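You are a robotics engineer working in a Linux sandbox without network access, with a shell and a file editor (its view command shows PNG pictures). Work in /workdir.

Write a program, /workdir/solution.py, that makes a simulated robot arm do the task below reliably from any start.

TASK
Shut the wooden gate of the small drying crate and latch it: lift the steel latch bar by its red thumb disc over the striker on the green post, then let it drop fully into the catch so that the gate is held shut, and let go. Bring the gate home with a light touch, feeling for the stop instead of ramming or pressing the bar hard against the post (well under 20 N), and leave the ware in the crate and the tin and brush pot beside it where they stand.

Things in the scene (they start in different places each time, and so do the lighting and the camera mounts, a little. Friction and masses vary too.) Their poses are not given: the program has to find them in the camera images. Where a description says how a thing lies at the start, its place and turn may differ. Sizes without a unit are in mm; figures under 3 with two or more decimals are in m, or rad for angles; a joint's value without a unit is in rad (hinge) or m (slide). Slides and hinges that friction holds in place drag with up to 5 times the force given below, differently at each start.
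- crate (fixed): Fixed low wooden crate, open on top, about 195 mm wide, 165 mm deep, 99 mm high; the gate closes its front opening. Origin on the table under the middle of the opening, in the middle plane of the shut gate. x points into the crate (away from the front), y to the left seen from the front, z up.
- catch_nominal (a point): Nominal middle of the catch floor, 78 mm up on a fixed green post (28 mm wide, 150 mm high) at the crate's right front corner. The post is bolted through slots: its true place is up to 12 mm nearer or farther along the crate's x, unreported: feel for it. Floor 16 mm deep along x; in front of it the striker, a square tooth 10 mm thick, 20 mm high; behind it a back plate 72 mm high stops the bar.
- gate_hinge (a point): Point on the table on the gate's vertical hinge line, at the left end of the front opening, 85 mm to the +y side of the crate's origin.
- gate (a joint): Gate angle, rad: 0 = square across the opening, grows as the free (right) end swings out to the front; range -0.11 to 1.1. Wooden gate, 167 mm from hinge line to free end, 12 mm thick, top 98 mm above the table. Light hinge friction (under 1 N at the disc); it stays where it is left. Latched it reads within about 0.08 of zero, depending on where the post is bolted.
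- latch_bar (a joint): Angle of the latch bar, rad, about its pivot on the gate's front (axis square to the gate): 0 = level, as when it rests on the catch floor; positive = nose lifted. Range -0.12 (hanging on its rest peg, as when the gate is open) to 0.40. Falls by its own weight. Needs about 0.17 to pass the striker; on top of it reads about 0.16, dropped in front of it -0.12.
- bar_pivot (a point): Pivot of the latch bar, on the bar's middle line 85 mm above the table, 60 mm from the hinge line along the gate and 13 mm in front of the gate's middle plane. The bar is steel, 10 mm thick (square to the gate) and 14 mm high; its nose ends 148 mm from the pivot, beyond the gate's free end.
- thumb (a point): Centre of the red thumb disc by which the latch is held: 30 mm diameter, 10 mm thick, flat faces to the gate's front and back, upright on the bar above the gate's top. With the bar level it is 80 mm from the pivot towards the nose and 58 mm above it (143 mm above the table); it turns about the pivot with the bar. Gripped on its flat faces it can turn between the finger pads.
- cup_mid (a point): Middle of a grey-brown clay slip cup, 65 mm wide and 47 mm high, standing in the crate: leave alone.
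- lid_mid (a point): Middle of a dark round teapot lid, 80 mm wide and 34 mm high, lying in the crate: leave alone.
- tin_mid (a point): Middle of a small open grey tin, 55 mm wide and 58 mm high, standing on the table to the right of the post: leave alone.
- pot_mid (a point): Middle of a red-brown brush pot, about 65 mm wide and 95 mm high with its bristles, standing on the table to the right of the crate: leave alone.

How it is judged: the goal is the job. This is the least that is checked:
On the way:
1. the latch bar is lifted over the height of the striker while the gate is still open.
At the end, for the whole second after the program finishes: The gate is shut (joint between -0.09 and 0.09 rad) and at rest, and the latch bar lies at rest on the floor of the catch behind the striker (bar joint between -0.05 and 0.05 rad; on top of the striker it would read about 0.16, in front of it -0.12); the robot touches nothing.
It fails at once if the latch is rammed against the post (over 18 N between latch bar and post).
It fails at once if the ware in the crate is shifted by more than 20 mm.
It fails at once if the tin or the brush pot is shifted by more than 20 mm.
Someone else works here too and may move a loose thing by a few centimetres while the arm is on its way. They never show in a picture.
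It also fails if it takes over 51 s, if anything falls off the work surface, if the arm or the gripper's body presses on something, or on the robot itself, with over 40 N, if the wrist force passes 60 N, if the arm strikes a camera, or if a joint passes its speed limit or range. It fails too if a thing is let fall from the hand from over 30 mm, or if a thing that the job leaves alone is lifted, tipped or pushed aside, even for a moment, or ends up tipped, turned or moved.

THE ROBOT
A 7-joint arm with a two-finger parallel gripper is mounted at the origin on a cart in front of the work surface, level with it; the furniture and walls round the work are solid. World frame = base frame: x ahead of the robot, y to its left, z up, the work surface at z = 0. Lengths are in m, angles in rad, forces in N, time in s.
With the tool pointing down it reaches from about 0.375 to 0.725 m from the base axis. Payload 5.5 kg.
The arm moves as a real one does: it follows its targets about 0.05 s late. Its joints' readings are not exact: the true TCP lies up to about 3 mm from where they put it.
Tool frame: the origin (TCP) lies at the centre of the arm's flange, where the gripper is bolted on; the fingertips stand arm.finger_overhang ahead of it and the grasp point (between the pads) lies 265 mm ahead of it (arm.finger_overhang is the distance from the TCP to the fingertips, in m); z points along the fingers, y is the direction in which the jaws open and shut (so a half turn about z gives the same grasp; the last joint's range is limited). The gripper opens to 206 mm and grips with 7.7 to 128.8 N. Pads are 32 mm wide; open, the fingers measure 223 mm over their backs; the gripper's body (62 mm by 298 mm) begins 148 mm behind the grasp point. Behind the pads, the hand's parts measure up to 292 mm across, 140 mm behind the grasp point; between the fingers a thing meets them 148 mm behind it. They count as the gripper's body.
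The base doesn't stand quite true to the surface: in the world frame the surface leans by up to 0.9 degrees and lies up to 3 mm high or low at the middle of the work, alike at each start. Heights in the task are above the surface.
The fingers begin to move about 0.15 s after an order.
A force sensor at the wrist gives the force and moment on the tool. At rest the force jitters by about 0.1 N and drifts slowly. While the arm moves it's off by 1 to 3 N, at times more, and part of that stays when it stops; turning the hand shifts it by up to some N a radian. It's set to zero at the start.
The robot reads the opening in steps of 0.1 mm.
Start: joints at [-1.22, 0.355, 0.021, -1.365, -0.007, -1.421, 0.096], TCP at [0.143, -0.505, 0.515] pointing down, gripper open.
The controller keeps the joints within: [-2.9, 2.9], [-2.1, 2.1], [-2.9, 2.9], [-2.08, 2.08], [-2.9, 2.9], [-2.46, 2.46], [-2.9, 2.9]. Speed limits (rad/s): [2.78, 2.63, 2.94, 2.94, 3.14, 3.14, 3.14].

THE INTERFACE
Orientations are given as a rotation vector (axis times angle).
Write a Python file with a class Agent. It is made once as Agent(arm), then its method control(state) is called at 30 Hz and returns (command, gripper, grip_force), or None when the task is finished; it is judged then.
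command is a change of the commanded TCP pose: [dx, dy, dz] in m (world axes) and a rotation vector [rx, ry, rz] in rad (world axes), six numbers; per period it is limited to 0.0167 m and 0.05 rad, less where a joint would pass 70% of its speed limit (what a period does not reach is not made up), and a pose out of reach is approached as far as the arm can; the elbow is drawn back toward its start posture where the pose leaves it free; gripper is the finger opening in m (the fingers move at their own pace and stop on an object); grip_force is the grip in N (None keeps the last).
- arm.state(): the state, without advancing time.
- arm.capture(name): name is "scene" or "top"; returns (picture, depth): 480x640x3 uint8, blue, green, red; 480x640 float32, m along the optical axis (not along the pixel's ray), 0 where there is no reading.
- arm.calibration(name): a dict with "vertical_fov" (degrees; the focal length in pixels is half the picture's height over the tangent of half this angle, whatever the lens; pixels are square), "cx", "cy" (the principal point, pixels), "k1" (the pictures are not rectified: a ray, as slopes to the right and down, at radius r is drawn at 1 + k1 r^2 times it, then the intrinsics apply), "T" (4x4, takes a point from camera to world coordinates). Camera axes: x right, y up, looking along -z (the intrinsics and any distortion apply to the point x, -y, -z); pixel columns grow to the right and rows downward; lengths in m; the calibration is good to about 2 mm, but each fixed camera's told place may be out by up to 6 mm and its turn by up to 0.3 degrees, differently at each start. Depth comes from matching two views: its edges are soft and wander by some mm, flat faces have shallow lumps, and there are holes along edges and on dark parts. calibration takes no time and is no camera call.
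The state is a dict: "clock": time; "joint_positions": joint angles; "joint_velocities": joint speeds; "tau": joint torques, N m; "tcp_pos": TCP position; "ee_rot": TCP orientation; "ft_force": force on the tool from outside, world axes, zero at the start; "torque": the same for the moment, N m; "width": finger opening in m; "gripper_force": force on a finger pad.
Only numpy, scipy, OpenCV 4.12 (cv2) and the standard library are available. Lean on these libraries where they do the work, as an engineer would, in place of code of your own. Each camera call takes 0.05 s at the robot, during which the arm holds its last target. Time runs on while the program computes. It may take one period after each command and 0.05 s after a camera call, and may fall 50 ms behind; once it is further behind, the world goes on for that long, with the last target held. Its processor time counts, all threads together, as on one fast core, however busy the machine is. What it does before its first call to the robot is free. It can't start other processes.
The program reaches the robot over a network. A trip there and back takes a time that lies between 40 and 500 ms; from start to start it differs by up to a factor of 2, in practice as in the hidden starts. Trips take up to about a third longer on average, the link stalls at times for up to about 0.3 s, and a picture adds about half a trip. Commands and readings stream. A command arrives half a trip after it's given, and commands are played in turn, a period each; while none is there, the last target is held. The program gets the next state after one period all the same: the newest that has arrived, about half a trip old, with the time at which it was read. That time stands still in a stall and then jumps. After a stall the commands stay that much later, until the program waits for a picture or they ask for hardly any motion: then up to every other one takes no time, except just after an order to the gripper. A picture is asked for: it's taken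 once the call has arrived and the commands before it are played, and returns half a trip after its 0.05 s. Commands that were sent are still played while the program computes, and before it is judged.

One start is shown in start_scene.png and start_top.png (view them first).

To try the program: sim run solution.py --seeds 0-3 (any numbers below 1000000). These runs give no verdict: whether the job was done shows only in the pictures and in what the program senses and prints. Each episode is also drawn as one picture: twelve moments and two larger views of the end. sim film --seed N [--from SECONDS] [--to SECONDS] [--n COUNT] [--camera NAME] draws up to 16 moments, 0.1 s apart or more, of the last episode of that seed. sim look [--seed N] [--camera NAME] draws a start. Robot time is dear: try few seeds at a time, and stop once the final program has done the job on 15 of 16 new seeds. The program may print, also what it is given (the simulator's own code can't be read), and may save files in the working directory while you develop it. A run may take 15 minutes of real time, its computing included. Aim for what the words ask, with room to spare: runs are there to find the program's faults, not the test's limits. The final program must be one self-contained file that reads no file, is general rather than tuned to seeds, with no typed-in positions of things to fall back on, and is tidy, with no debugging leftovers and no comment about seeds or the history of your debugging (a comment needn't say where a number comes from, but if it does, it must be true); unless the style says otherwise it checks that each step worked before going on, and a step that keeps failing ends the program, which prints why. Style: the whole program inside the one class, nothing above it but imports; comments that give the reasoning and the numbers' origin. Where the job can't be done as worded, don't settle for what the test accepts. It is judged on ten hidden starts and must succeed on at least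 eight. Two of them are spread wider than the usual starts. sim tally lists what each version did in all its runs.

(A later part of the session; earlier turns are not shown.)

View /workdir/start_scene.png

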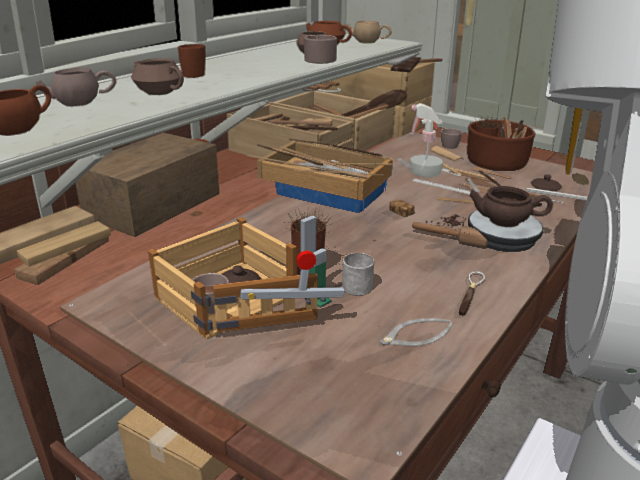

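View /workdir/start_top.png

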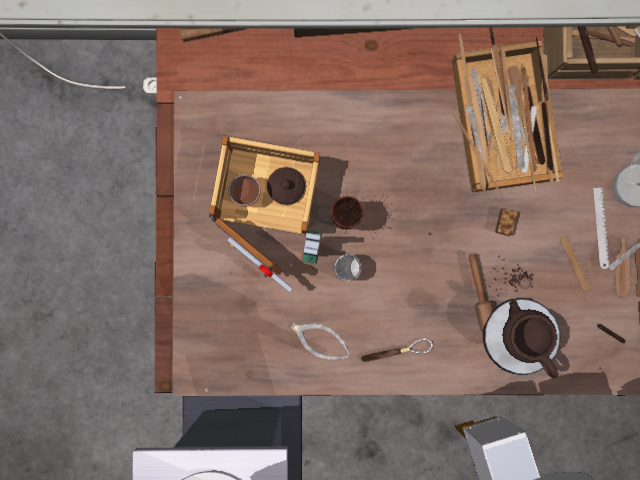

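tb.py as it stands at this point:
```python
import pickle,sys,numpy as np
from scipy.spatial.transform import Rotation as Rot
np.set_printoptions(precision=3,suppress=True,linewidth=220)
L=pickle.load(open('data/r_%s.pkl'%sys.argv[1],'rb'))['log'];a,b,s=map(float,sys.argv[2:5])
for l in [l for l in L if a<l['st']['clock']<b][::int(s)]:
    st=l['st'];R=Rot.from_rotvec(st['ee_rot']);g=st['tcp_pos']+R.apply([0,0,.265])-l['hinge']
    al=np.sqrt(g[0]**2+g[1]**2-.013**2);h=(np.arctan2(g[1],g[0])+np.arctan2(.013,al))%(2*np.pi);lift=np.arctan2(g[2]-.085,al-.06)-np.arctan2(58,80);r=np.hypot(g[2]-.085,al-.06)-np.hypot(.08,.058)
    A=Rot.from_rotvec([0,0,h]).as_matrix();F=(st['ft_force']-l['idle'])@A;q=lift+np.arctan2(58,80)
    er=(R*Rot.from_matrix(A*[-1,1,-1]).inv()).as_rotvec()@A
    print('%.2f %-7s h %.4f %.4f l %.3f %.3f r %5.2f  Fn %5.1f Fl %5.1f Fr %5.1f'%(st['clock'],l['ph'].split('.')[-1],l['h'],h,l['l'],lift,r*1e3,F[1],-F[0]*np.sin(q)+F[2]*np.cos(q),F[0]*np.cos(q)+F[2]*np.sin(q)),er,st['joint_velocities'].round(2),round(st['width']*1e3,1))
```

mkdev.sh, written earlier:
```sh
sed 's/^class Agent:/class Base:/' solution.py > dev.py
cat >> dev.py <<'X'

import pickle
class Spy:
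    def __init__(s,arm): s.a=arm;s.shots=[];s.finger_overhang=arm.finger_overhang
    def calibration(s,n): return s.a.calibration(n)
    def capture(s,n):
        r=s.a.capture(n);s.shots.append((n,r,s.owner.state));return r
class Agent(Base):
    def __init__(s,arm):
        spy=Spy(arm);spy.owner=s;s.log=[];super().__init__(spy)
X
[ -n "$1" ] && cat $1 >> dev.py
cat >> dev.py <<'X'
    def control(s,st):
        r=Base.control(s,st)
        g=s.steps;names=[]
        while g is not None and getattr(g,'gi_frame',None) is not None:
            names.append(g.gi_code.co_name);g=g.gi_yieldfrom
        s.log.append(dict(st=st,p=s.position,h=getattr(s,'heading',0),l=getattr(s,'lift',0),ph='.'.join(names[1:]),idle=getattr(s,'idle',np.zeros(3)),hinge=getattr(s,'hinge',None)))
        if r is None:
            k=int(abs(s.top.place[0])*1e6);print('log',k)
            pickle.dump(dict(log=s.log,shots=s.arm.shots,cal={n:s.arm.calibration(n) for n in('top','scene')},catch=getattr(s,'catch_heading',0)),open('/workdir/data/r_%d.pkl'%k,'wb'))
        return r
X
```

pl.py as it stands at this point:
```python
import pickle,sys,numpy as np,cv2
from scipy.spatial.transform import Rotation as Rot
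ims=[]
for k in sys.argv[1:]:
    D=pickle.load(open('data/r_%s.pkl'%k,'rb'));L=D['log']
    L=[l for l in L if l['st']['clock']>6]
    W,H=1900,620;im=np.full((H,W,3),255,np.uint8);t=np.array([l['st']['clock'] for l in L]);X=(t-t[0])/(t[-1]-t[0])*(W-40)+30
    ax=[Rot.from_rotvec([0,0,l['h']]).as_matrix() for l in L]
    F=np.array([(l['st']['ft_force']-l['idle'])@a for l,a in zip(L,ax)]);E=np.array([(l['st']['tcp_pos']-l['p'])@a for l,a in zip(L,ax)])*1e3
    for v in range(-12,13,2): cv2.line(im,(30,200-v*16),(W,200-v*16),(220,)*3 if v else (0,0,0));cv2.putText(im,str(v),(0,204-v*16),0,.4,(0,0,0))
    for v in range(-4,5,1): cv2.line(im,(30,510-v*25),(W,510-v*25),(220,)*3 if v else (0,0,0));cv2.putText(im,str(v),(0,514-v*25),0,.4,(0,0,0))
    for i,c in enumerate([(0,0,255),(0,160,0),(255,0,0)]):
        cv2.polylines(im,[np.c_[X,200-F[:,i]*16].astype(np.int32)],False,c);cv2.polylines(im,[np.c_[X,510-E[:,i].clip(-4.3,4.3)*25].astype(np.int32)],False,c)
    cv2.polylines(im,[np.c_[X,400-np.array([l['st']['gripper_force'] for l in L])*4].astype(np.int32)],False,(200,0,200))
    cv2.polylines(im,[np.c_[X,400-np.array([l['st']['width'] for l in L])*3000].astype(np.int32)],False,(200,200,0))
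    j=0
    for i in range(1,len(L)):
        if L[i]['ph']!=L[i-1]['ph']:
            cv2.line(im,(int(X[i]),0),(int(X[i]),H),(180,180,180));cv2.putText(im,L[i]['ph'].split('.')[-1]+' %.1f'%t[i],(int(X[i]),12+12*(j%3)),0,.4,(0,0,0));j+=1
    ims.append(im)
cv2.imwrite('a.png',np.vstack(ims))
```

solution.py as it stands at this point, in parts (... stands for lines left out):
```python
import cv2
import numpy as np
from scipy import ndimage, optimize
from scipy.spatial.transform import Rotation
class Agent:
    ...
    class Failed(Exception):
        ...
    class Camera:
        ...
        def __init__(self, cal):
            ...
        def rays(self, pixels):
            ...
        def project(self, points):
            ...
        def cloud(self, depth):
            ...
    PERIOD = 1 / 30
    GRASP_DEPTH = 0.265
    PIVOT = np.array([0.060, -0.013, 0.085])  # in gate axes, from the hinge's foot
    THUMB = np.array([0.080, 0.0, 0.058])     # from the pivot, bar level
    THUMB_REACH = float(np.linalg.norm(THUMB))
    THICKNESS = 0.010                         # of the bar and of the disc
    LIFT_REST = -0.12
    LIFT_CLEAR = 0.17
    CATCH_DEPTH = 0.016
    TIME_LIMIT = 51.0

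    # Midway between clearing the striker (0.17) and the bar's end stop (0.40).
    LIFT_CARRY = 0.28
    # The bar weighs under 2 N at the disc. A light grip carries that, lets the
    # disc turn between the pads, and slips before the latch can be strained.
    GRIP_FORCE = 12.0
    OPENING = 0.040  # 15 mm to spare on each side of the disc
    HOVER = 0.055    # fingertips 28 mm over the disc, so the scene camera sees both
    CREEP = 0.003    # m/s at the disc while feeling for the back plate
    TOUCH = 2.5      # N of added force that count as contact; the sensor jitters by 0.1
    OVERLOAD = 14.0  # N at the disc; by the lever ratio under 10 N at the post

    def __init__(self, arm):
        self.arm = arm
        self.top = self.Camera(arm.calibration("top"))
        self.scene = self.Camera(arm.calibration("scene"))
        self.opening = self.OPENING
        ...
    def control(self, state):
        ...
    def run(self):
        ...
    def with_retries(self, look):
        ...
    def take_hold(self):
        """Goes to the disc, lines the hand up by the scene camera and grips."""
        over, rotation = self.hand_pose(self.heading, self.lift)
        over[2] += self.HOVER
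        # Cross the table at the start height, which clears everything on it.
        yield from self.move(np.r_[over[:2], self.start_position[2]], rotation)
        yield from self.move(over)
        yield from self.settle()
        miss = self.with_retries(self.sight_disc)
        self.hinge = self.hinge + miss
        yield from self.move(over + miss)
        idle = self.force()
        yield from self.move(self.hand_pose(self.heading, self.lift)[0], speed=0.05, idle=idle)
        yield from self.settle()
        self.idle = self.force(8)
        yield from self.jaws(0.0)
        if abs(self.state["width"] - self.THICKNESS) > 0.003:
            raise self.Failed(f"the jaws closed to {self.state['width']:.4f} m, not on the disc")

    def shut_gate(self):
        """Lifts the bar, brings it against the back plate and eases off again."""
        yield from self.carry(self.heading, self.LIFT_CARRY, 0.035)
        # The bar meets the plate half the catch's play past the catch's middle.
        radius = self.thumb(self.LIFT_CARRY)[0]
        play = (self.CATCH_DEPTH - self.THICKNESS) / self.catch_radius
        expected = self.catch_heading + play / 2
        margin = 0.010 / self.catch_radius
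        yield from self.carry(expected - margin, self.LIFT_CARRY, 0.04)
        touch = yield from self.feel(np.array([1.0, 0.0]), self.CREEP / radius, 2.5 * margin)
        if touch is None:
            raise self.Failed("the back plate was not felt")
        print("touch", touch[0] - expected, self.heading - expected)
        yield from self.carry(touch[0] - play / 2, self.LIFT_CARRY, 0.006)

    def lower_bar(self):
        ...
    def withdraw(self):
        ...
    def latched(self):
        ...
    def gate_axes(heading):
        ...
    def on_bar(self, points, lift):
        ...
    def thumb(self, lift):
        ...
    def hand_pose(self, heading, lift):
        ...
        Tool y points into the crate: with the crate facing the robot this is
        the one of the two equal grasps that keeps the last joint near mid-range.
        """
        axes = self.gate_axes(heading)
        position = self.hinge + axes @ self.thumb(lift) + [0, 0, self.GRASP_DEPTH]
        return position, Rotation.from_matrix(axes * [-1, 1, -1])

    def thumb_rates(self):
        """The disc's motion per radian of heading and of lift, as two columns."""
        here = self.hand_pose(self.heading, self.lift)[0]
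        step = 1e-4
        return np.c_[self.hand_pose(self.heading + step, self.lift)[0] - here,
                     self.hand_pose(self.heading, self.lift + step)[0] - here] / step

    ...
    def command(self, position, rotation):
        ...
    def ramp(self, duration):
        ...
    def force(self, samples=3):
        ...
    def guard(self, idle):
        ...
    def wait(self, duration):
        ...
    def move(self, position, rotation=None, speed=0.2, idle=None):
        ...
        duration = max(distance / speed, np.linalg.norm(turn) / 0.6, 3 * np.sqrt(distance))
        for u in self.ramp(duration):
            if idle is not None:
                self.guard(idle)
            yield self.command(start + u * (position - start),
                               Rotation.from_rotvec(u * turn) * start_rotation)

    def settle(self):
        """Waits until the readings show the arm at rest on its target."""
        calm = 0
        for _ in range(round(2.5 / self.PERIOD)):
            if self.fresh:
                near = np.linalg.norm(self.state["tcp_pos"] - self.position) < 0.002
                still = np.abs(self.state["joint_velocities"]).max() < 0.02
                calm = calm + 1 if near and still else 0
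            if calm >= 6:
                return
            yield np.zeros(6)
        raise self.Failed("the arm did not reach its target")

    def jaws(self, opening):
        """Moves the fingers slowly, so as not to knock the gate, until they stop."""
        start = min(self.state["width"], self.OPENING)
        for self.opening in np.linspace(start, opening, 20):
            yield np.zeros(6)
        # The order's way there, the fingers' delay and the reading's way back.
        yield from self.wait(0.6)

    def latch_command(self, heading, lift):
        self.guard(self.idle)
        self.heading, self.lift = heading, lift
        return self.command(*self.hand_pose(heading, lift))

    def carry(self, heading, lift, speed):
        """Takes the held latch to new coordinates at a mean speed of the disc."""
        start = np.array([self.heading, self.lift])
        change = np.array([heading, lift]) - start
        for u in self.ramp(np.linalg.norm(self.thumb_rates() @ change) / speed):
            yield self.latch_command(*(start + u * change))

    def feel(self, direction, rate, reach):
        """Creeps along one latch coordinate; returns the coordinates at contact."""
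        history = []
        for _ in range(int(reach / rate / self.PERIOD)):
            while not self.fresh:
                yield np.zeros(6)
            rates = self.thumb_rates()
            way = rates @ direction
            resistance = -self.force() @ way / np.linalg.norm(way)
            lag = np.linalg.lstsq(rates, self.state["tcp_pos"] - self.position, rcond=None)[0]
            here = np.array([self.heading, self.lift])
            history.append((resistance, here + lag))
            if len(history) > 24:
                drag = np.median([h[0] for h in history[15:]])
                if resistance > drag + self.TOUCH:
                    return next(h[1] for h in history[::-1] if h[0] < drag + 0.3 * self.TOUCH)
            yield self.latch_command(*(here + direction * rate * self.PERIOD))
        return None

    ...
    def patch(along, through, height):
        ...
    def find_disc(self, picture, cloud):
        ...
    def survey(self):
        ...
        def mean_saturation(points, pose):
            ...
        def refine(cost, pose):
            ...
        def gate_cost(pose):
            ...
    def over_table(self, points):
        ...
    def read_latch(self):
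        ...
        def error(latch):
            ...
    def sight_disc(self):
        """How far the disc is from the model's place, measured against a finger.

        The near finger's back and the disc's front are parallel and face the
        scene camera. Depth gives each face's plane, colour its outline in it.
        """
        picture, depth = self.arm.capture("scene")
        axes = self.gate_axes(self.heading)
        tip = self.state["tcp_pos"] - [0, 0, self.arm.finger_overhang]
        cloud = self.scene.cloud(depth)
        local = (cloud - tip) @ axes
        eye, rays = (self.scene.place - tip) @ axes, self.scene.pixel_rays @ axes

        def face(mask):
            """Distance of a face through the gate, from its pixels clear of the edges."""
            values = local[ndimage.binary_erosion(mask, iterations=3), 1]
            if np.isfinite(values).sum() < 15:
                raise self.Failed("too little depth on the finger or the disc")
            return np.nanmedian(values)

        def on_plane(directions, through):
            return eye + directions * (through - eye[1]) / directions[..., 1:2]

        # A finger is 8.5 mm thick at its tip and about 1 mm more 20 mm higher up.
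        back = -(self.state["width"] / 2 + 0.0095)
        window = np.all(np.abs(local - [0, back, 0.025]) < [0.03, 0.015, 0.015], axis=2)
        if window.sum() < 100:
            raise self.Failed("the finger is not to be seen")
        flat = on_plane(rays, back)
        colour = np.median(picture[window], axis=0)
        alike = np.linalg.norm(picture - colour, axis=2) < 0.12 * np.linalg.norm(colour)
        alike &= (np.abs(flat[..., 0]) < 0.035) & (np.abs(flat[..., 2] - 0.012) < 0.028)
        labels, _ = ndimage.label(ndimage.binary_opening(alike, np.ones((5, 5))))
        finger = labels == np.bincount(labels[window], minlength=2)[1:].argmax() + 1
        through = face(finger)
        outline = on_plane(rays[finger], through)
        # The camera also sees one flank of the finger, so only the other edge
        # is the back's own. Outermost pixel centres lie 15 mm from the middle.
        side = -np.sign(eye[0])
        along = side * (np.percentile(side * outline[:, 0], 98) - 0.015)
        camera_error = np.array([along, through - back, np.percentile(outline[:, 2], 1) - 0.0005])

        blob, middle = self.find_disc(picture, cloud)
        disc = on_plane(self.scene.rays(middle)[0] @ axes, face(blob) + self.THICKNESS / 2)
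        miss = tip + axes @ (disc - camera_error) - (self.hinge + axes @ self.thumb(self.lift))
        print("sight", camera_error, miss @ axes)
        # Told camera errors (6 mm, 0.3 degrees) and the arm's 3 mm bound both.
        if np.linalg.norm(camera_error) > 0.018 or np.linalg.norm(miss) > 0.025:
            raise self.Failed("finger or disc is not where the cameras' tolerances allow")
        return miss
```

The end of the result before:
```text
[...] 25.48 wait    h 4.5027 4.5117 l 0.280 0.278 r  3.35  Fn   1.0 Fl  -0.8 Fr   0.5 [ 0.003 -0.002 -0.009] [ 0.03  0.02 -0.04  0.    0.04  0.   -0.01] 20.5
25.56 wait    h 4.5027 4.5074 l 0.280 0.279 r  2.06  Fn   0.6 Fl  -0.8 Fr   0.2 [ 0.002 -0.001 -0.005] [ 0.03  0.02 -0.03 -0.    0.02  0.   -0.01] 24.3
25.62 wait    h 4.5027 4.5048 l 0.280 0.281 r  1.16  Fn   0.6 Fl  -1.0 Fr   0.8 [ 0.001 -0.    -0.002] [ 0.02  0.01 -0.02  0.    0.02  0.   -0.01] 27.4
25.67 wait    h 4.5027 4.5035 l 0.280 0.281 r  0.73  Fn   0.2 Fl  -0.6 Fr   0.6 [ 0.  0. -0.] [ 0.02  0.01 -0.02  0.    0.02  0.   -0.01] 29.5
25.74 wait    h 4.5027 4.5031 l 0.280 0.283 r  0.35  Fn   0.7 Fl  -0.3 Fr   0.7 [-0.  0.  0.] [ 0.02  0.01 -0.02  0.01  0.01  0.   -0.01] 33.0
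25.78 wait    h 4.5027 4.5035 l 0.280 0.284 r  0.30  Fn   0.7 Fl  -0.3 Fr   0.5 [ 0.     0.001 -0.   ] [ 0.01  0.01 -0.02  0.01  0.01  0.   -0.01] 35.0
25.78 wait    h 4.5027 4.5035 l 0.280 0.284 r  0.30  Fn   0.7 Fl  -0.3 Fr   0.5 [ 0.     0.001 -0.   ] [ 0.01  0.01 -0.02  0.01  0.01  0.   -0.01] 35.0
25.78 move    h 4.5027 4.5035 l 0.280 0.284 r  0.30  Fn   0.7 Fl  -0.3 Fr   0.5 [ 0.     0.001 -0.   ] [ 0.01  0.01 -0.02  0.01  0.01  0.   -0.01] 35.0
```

```bash
cd /workdir; cat > ed.py <<'E'
s=open('solution.py').read()
def rep(a,b):
    global s
    assert s.count(a)==1,a
    s=s.replace(a,b)
def between(a,b,new):
    global s
    i=s.index(a);j=s.index(b,i);s=s[:i]+new+s[j:]
rep("GRIP_FORCE = 12.0","GRIP_FORCE = 10.0")
between("    def settle(self):","    def jaws",'''    def settle(self):
        """Waits until the readings show the hand on its target for 0.3 s."""
        calm = 0
        for _ in range(round(3.0 / self.PERIOD)):
            if self.fresh:
                near = np.linalg.norm(self.state["tcp_pos"] - self.position) < 0.0015
                calm = calm + 1 if near else 0
            if calm >= 9:
                return
            yield np.zeros(6)
        raise self.Failed("the arm did not reach its target")

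''')
between("    def latch_command","    def carry",'''    def latch_command(self, heading, lift):
        """One period's command with the disc in hand.

        The latch cannot move along the line from pivot to disc, but the moving
        arm strays from its path by up to 3 mm: the hand gives way on that line.
        """
        self.guard(self.idle)
        self.heading, self.lift = heading, lift
        line = self.gate_axes(heading) @ (self.thumb(lift) - self.PIVOT) / self.THUMB_REACH
        if self.fresh:
            strain = (self.force() - self.idle) @ line
            strain -= np.clip(strain, -1.0, 1.0)
            self.give = np.clip(self.give + self.YIELD * strain * self.PERIOD, -0.006, 0.006)
        position, rotation = self.hand_pose(heading, lift)
        return self.command(position + self.give * line, rotation)

''')
rep("        self.idle = self.force(8)\n","        self.idle, self.give = self.force(8), 0.0\n")
rep("    OVERLOAD = 14.0","    YIELD = 0.0004   # m/s per N\n    OVERLOAD = 20.0")
rep("    def thumb_rates(self):",'''    def hand_point(self, depth):
        """Where the readings put the point on the tool's axis at this depth."""
        return self.state["tcp_pos"] + Rotation.from_rotvec(self.state["ee_rot"]).apply([0, 0, depth])

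    def held_latch(self):
        """Heading and lift of the held latch, from the arm's readings."""
        error = self.hand_point(self.GRASP_DEPTH) - self.hinge - self.gate_axes(self.heading) @ self.thumb(self.lift)
        return [self.heading, self.lift] + np.linalg.lstsq(self.thumb_rates(), error, rcond=None)[0]

    def thumb_rates(self):''')
rep('''            lag = np.linalg.lstsq(rates, self.state["tcp_pos"] - self.position, rcond=None)[0]
''','')
rep("(resistance, here + lag)","(resistance, self.held_latch())")
rep('self.state["tcp_pos"] - [0, 0, self.arm.finger_overhang]','self.hand_point(self.arm.finger_overhang)')
rep("self.LIFT_CARRY, 0.035)","self.LIFT_CARRY, 0.02)")
rep("self.LIFT_CARRY, 0.04)","self.LIFT_CARRY, 0.02)")
rep("margin = 0.010 /","margin = 0.012 /")
rep("touch[0] - play / 2,","touch[0] - play / 3,")
open('solution.py','w').write(s)
E
python3 ed.py; sed -i "s/hinge=getattr/give=getattr(s,'give',0),hinge=getattr/" mkdev.sh; sh mkdev.sh; sim run dev.py --seeds 0-1
cat > pl.py <<'E'
import pickle,sys,numpy as np,cv2
from scipy.spatial.transform import Rotation as Rot
ims=[]
for k in sys.argv[1:]:
    D=pickle.load(open('data/r_%s.pkl'%k,'rb'));L=D['log']
    L=[l for l in L if l['ph'].startswith(('shut','lower','take_hold.jaws','withdraw.jaws'))]
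    W,H=1900,620;im=np.full((H,W,3),255,np.uint8);t=np.array([l['st']['clock'] for l in L]);X=(t-t[0])/(t[-1]-t[0])*(W-40)+30
    F=[];E=[]
    for l in L:
        st=l['st'];R=Rot.from_rotvec(st['ee_rot']);g=st['tcp_pos']+R.apply([0,0,.265])-l['hinge']
        al=np.sqrt(g[0]**2+g[1]**2-.013**2);h=(np.arctan2(g[1],g[0])+np.arctan2(.013,al))%(2*np.pi);lift=np.arctan2(g[2]-.085,al-.06)-np.arctan2(58,80);r=np.hypot(g[2]-.085,al-.06)-np.hypot(.08,.058)
        A=Rot.from_rotvec([0,0,h]).as_matrix();f=(st['ft_force']-l['idle'])@A;q=lift+np.arctan2(58,80)
        F.append([f[0]*np.cos(q)+f[2]*np.sin(q),f[1],-f[0]*np.sin(q)+f[2]*np.cos(q)]);E.append([r*1e3,(h-D['catch'])*130,(lift-l['l'])*99,(l['h']-D['catch'])*130,l['give']*1e3])
    F=np.array(F);E=np.array(E)
    for v in range(-12,13,2): cv2.line(im,(30,200-v*16),(W,200-v*16),(220,)*3 if v else (0,0,0));cv2.putText(im,str(v),(0,204-v*16),0,.4,(0,0,0))
    for v in range(-5,6,1): cv2.line(im,(30,510-v*20),(W,510-v*20),(220,)*3 if v else (0,0,0));cv2.putText(im,str(v),(0,514-v*20),0,.4,(0,0,0))
    for i,c in enumerate([(0,0,255),(0,160,0),(255,0,0),(0,0,0),(0,160,255)]):
        if i<3: cv2.polylines(im,[np.c_[X,200-F[:,i]*16].astype(np.int32)],False,c)
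        cv2.polylines(im,[np.c_[X,510-E[:,i].clip(-5.3,5.3)*20].astype(np.int32)],False,c)
    j=0
    for i in range(1,len(L)):
        if L[i]['ph']!=L[i-1]['ph']:
            cv2.line(im,(int(X[i]),0),(int(X[i]),H),(180,180,180));cv2.putText(im,L[i]['ph'].split('.')[-1]+' %.1f'%t[i],(int(X[i]),12+12*(j%3)),0,.4,(0,0,0));j+=1
    ims.append(im)
cv2.imwrite('a.png',np.vstack(ims))
E
python3 pl.py 541008 540739
```

View /workdir/a.png

```text
seed 0: ran (29.71 s, 0.13 s of it while the program computed)
  peaks (forces smoothed over 0.04 s; joint_speed as a share of its limit): {'wrist_N': 23.8, 'joint_speed': 0.23}
  printed:
    sight [ 3.28579031e-03 -2.17451807e-03  6.22226609e-05] [ 0.0057968  -0.00201664  0.00183462]
    touch 0.01695858319665522 0.026263167722138547
    floor 0.006362434178771383 -0.022883133018316855
    Attempt broken off: the hand met 21 N
    latched? 0.0031327973043511308 -0.011052940764849598
    The gate is shut and latched.
    log 541008
seed 1: ran (29.09 s, 0.14 s of it while the program computed)
  peaks (forces smoothed over 0.04 s; joint_speed as a share of its limit): {'wrist_N': 18.76, 'joint_speed': 0.24}
  printed:
    sight [-0.00300158  0.00082225 -0.00415621] [0.00125132 0.00931634 0.00373459]
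    touch 0.0017913882686722005 0.013201019036099382
    floor 0.006123422553578478 -0.018835080801344918
    latched? 0.0023018936500206195 0.0019579867144979865
    The gate is shut and latched.
    log 540739
seed 0 drawn, picture: /workdir/pics/film_12_0.png
seed 1 drawn, picture: /workdir/pics/film_12_1.png
2 run
```

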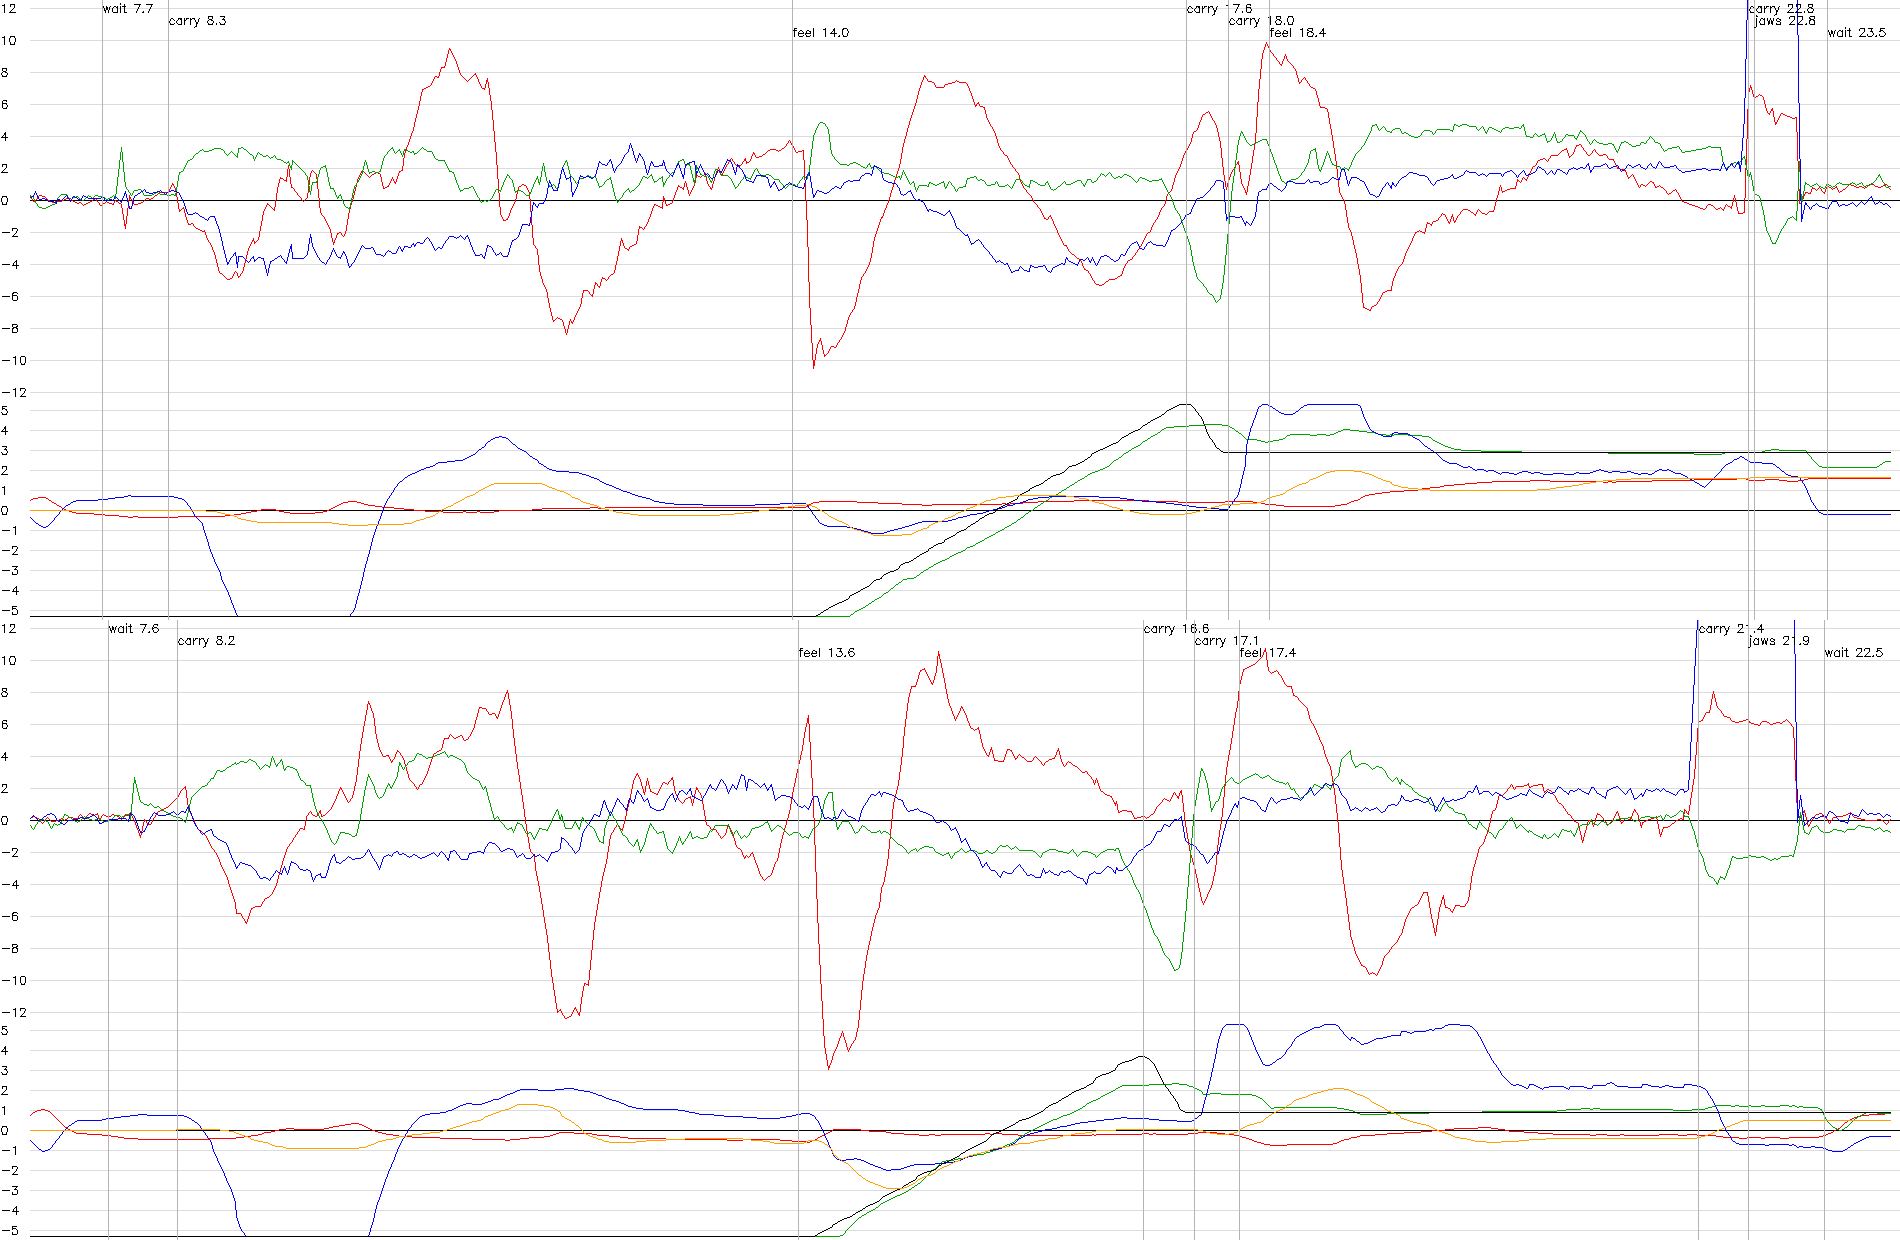

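```bash
cd /workdir; python3 - <<'E'
s=open('pl.py').read()
s=s.replace("F=[];E=[]","F=[];E=[];T0=np.mean([l['st']['torque'] for l in L[:8]],0)")
s=s.replace("-f[0]*np.sin(q)+f[2]*np.cos(q)]);","-f[0]*np.sin(q)+f[2]*np.cos(q),(st['torque']-T0+np.cross(st['tcp_pos']-l['hinge'],st['ft_force']-l['idle']))[2]/.198]);")
s=s.replace("if i<3:","if i<4:")
open('pl.py','w').write(s)
E
python3 pl.py 541008 540739; python3 tb.py 540739 13.3 14.6 2;python3 tb.py 540739 20.9 22.4 2
```

View /workdir/a.png

View /workdir/pics/film_12_0.png

```text
13.31 carry   h 4.2547 4.2386 l 0.280 0.286 r -0.48  Fn  -0.2 Fl   2.3 Fr  -3.8 [-0.     0.001 -0.   ] [-0.01  0.02  0.    0.04 -0.   -0.01 -0.1 ] 10.3
13.38 carry   h 4.2561 4.2440 l 0.280 0.286 r -0.49  Fn  -0.7 Fl   2.2 Fr  -3.4 [-0.     0.001 -0.   ] [-0.    0.02 -0.    0.03 -0.   -0.01 -0.08] 10.3
13.41 carry   h 4.2568 4.2463 l 0.280 0.286 r -0.50  Fn  -0.5 Fl   1.2 Fr  -2.7 [-0.     0.001  0.   ] [-0.    0.02 -0.    0.03 -0.   -0.01 -0.07] 10.4
13.46 carry   h 4.2571 4.2493 l 0.280 0.286 r -0.51  Fn  -0.5 Fl   1.5 Fr  -1.3 [-0.     0.001  0.   ] [ 0.    0.01 -0.    0.02 -0.   -0.01 -0.06] 10.4
13.57 carry   h 4.2571 4.2542 l 0.280 0.287 r -0.55  Fn  -0.8 Fl   1.3 Fr   1.9 [-0.     0.001  0.001] [-0.    0.01 -0.    0.02 -0.   -0.01 -0.04] 10.4
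13.64 feel    h 4.2588 4.2566 l 0.280 0.288 r -0.59  Fn  -1.1 Fl   0.8 Fr   4.4 [-0.     0.001  0.001] [-0.    0.01 -0.    0.01 -0.   -0.   -0.03] 10.4
13.69 feel    h 4.2604 4.2580 l 0.280 0.288 r -0.62  Fn  -1.2 Fl   0.7 Fr   6.5 [-0.     0.001  0.   ] [ 0.    0.01 -0.    0.01  0.   -0.   -0.02] 10.4
13.78 feel    h 4.2621 4.2599 l 0.280 0.285 r -0.44  Fn  -0.3 Fl   1.5 Fr  -5.8 [-0.     0.001 -0.001] [-0.    0.01 -0.02  0.    0.    0.   -0.01] 10.3
13.83 feel    h 4.2637 4.2597 l 0.280 0.278 r -0.23  Fn   1.1 Fl   0.1 Fr -14.0 [-0.001  0.    -0.001] [-0.    0.01 -0.02  0.   -0.    0.   -0.01] 10.3
13.90 feel    h 4.2654 4.2594 l 0.280 0.269 r -0.02  Fn   1.7 Fl  -0.0 Fr -14.9 [-0.001 -0.001 -0.001] [ 0.    0.01 -0.02  0.   -0.   -0.   -0.03] 10.3
13.95 feel    h 4.2670 4.2602 l 0.280 0.265 r  0.02  Fn  -0.6 Fl   0.1 Fr -14.1 [-0.001 -0.001 -0.001] [-0.    0.01 -0.01  0.01  0.01  0.   -0.03] 10.3
14.04 feel    h 4.2687 4.2645 l 0.280 0.265 r  0.03  Fn  -0.1 Fl   0.2 Fr -14.5 [-0.001 -0.    -0.003] [ 0.    0.01 -0.01  0.02  0.01 -0.   -0.03] 10.3
14.10 feel    h 4.2703 4.2672 l 0.280 0.265 r  0.02  Fn  -0.9 Fl   0.0 Fr -13.7 [-0.001 -0.    -0.005] [ 0.01  0.01 -0.01  0.01  0.   -0.   -0.03] 10.3
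14.17 feel    h 4.2720 4.2694 l 0.280 0.264 r -0.02  Fn  -0.4 Fl   0.7 Fr -10.3 [-0.    -0.    -0.005] [ 0.01  0.01 -0.01  0.01 -0.   -0.   -0.02] 10.2
14.24 feel    h 4.2737 4.2713 l 0.280 0.263 r -0.06  Fn  -0.8 Fl   1.6 Fr  -7.1 [-0.    -0.001 -0.005] [ 0.01  0.01 -0.02  0.01 -0.    0.   -0.02] 10.2
14.31 feel    h 4.2753 4.2732 l 0.280 0.261 r -0.07  Fn  -0.6 Fl   1.8 Fr  -5.4 [-0.    -0.001 -0.006] [ 0.01  0.01 -0.01  0.01  0.    0.   -0.03] 10.2
14.35 feel    h 4.2770 4.2745 l 0.280 0.260 r -0.08  Fn  -0.7 Fl   1.7 Fr  -4.0 [-0.    -0.002 -0.006] [ 0.01  0.01 -0.02  0.01 -0.   -0.   -0.03] 10.2
14.43 feel    h 4.2786 4.2764 l 0.280 0.260 r -0.15  Fn  -1.2 Fl   1.5 Fr   1.0 [-0.    -0.002 -0.007] [ 0.02  0.01 -0.03  0.01  0.01  0.   -0.03] 10.2
14.51 feel    h 4.2803 4.2779 l 0.280 0.261 r -0.19  Fn  -1.6 Fl   1.2 Fr   4.1 [ 0.    -0.002 -0.007] [ 0.02  0.01 -0.03  0.01  0.01 -0.   -0.03] 10.2
14.57 feel    h 4.2819 4.2792 l 0.280 0.262 r -0.23  Fn  -2.1 Fl   0.5 Fr   7.6 [ 0.    -0.002 -0.007] [ 0.02  0.01 -0.02  0.01  0.01 -0.   -0.03] 10.2
20.91 feel    h 4.3093 4.3103 l 0.012 0.033 r -0.25  Fn  -0.0 Fl   1.4 Fr   0.4 [ 0.     0.001 -0.001] [-0.    0.   -0.   -0.01  0.    0.01 -0.01] 10.3
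20.95 feel    h 4.3093 4.3103 l 0.007 0.031 r -0.26  Fn   0.2 Fl   1.5 Fr  -0.2 [ 0.     0.001 -0.001] [-0.    0.   -0.   -0.01  0.    0.01 -0.01] 10.3
21.03 feel    h 4.3093 4.3102 l 0.003 0.026 r -0.29  Fn   0.2 Fl   1.8 Fr   0.1 [ 0.     0.001 -0.001] [-0.    0.   -0.   -0.01  0.    0.01 -0.01] 10.3
21.11 feel    h 4.3093 4.3102 l -0.001 0.021 r -0.24  Fn   0.3 Fl   1.8 Fr  -1.0 [ 0.     0.001 -0.001] [-0.    0.   -0.   -0.01 -0.    0.01 -0.01] 10.3
21.16 feel    h 4.3093 4.3102 l -0.005 0.018 r -0.23  Fn   0.4 Fl   1.8 Fr  -0.5 [ 0.     0.001 -0.001] [-0.    0.   -0.   -0.01 -0.    0.01 -0.01] 10.3
21.23 feel    h 4.3093 4.3101 l -0.009 0.013 r -0.23  Fn   0.3 Fl   1.6 Fr  -0.1 [ 0.     0.001 -0.001] [-0.    0.   -0.   -0.01  0.01  0.01 -0.01] 10.3
21.31 feel    h 4.3093 4.3101 l -0.013 0.009 r -0.26  Fn   0.4 Fl   1.9 Fr   0.0 [ 0.     0.001 -0.001] [-0.    0.   -0.   -0.01  0.01  0.01 -0.01] 10.3
21.35 feel    h 4.3093 4.3101 l -0.017 0.006 r -0.24  Fn   0.2 Fl   1.9 Fr   0.3 [ 0.     0.001 -0.001] [-0.    0.   -0.   -0.01  0.    0.01 -0.01] 10.3
21.43 carry   h 4.3093 4.3102 l -0.019 0.003 r -0.28  Fn  -1.8 Fl  13.8 Fr   6.1 [ 0.     0.001 -0.001] [-0.   -0.   -0.   -0.    0.    0.   -0.01] 10.3
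21.50 carry   h 4.3093 4.3105 l -0.017 0.003 r -0.28  Fn  -3.2 Fl  15.2 Fr   6.7 [ 0.     0.001 -0.001] [-0.   -0.   -0.   -0.    0.    0.   -0.01] 10.3
21.57 carry   h 4.3093 4.3117 l -0.012 0.003 r -0.28  Fn  -3.6 Fl  18.3 Fr   8.0 [ 0.001  0.002 -0.002] [-0.   -0.   -0.   -0.    0.    0.01 -0.01] 10.3
21.62 carry   h 4.3093 4.3118 l -0.005 0.001 r -0.32  Fn  -3.5 Fl  17.2 Fr   6.8 [ 0.001  0.002 -0.002] [-0.    0.   -0.   -0.01  0.    0.01 -0.01] 10.3
21.70 carry   h 4.3093 4.3117 l 0.002 -0.001 r -0.39  Fn  -2.9 Fl  17.7 Fr   6.4 [ 0.001  0.002 -0.002] [-0.    0.   -0.   -0.01  0.    0.01 -0.  ] 10.3
21.77 carry   h 4.3093 4.3117 l 0.005 -0.001 r -0.40  Fn  -2.4 Fl  17.6 Fr   6.1 [ 0.001  0.002 -0.002] [-0. -0. -0. -0. -0. -0.  0.] 10.3
21.83 carry   h 4.3093 4.3117 l 0.006 -0.001 r -0.40  Fn  -2.3 Fl  17.6 Fr   6.2 [ 0.001  0.002 -0.002] [-0.  0.  0.  0. -0. -0. -0.] 10.3
21.88 jaws    h 4.3093 4.3117 l 0.006 -0.001 r -0.40  Fn  -2.2 Fl  17.4 Fr   6.1 [ 0.001  0.002 -0.002] [-0. -0.  0.  0.  0.  0.  0.] 10.3
21.97 jaws    h 4.3093 4.3117 l 0.006 -0.001 r -0.40  Fn  -2.3 Fl  17.5 Fr   5.9 [ 0.001  0.002 -0.002] [-0.  0.  0.  0.  0. -0. -0.] 10.3
22.02 jaws    h 4.3093 4.3117 l 0.006 -0.001 r -0.40  Fn  -2.4 Fl  17.6 Fr   6.2 [ 0.001  0.002 -0.002] [ 0.  0.  0. -0. -0. -0.  0.] 10.3
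22.09 jaws    h 4.3093 4.3117 l 0.006 -0.001 r -0.40  Fn  -2.4 Fl  17.5 Fr   6.0 [ 0.001  0.002 -0.002] [ 0. -0. -0. -0. -0.  0.  0.] 10.3
22.16 jaws    h 4.3093 4.3117 l 0.006 -0.001 r -0.40  Fn  -2.3 Fl  17.5 Fr   6.0 [ 0.001  0.002 -0.002] [-0. -0. -0. -0.  0. -0.  0.] 10.3
22.23 jaws    h 4.3093 4.3117 l 0.006 -0.001 r -0.40  Fn  -2.2 Fl  17.4 Fr   6.0 [ 0.001  0.002 -0.002] [ 0. -0.  0. -0.  0. -0.  0.] 10.3
22.29 jaws    h 4.3093 4.3110 l 0.006 -0.003 r -0.38  Fn  -1.2 Fl  -0.1 Fr   0.4 [ 0.001  0.002 -0.001] [-0.    0.   -0.   -0.01  0.   -0.   -0.  ] 10.7
22.36 jaws    h 4.3093 4.3111 l 0.006 -0.003 r -0.36  Fn  -0.8 Fl  -0.4 Fr   0.6 [ 0.001  0.002 -0.001] [ 0. -0.  0.  0. -0.  0. -0.] 13.1
```

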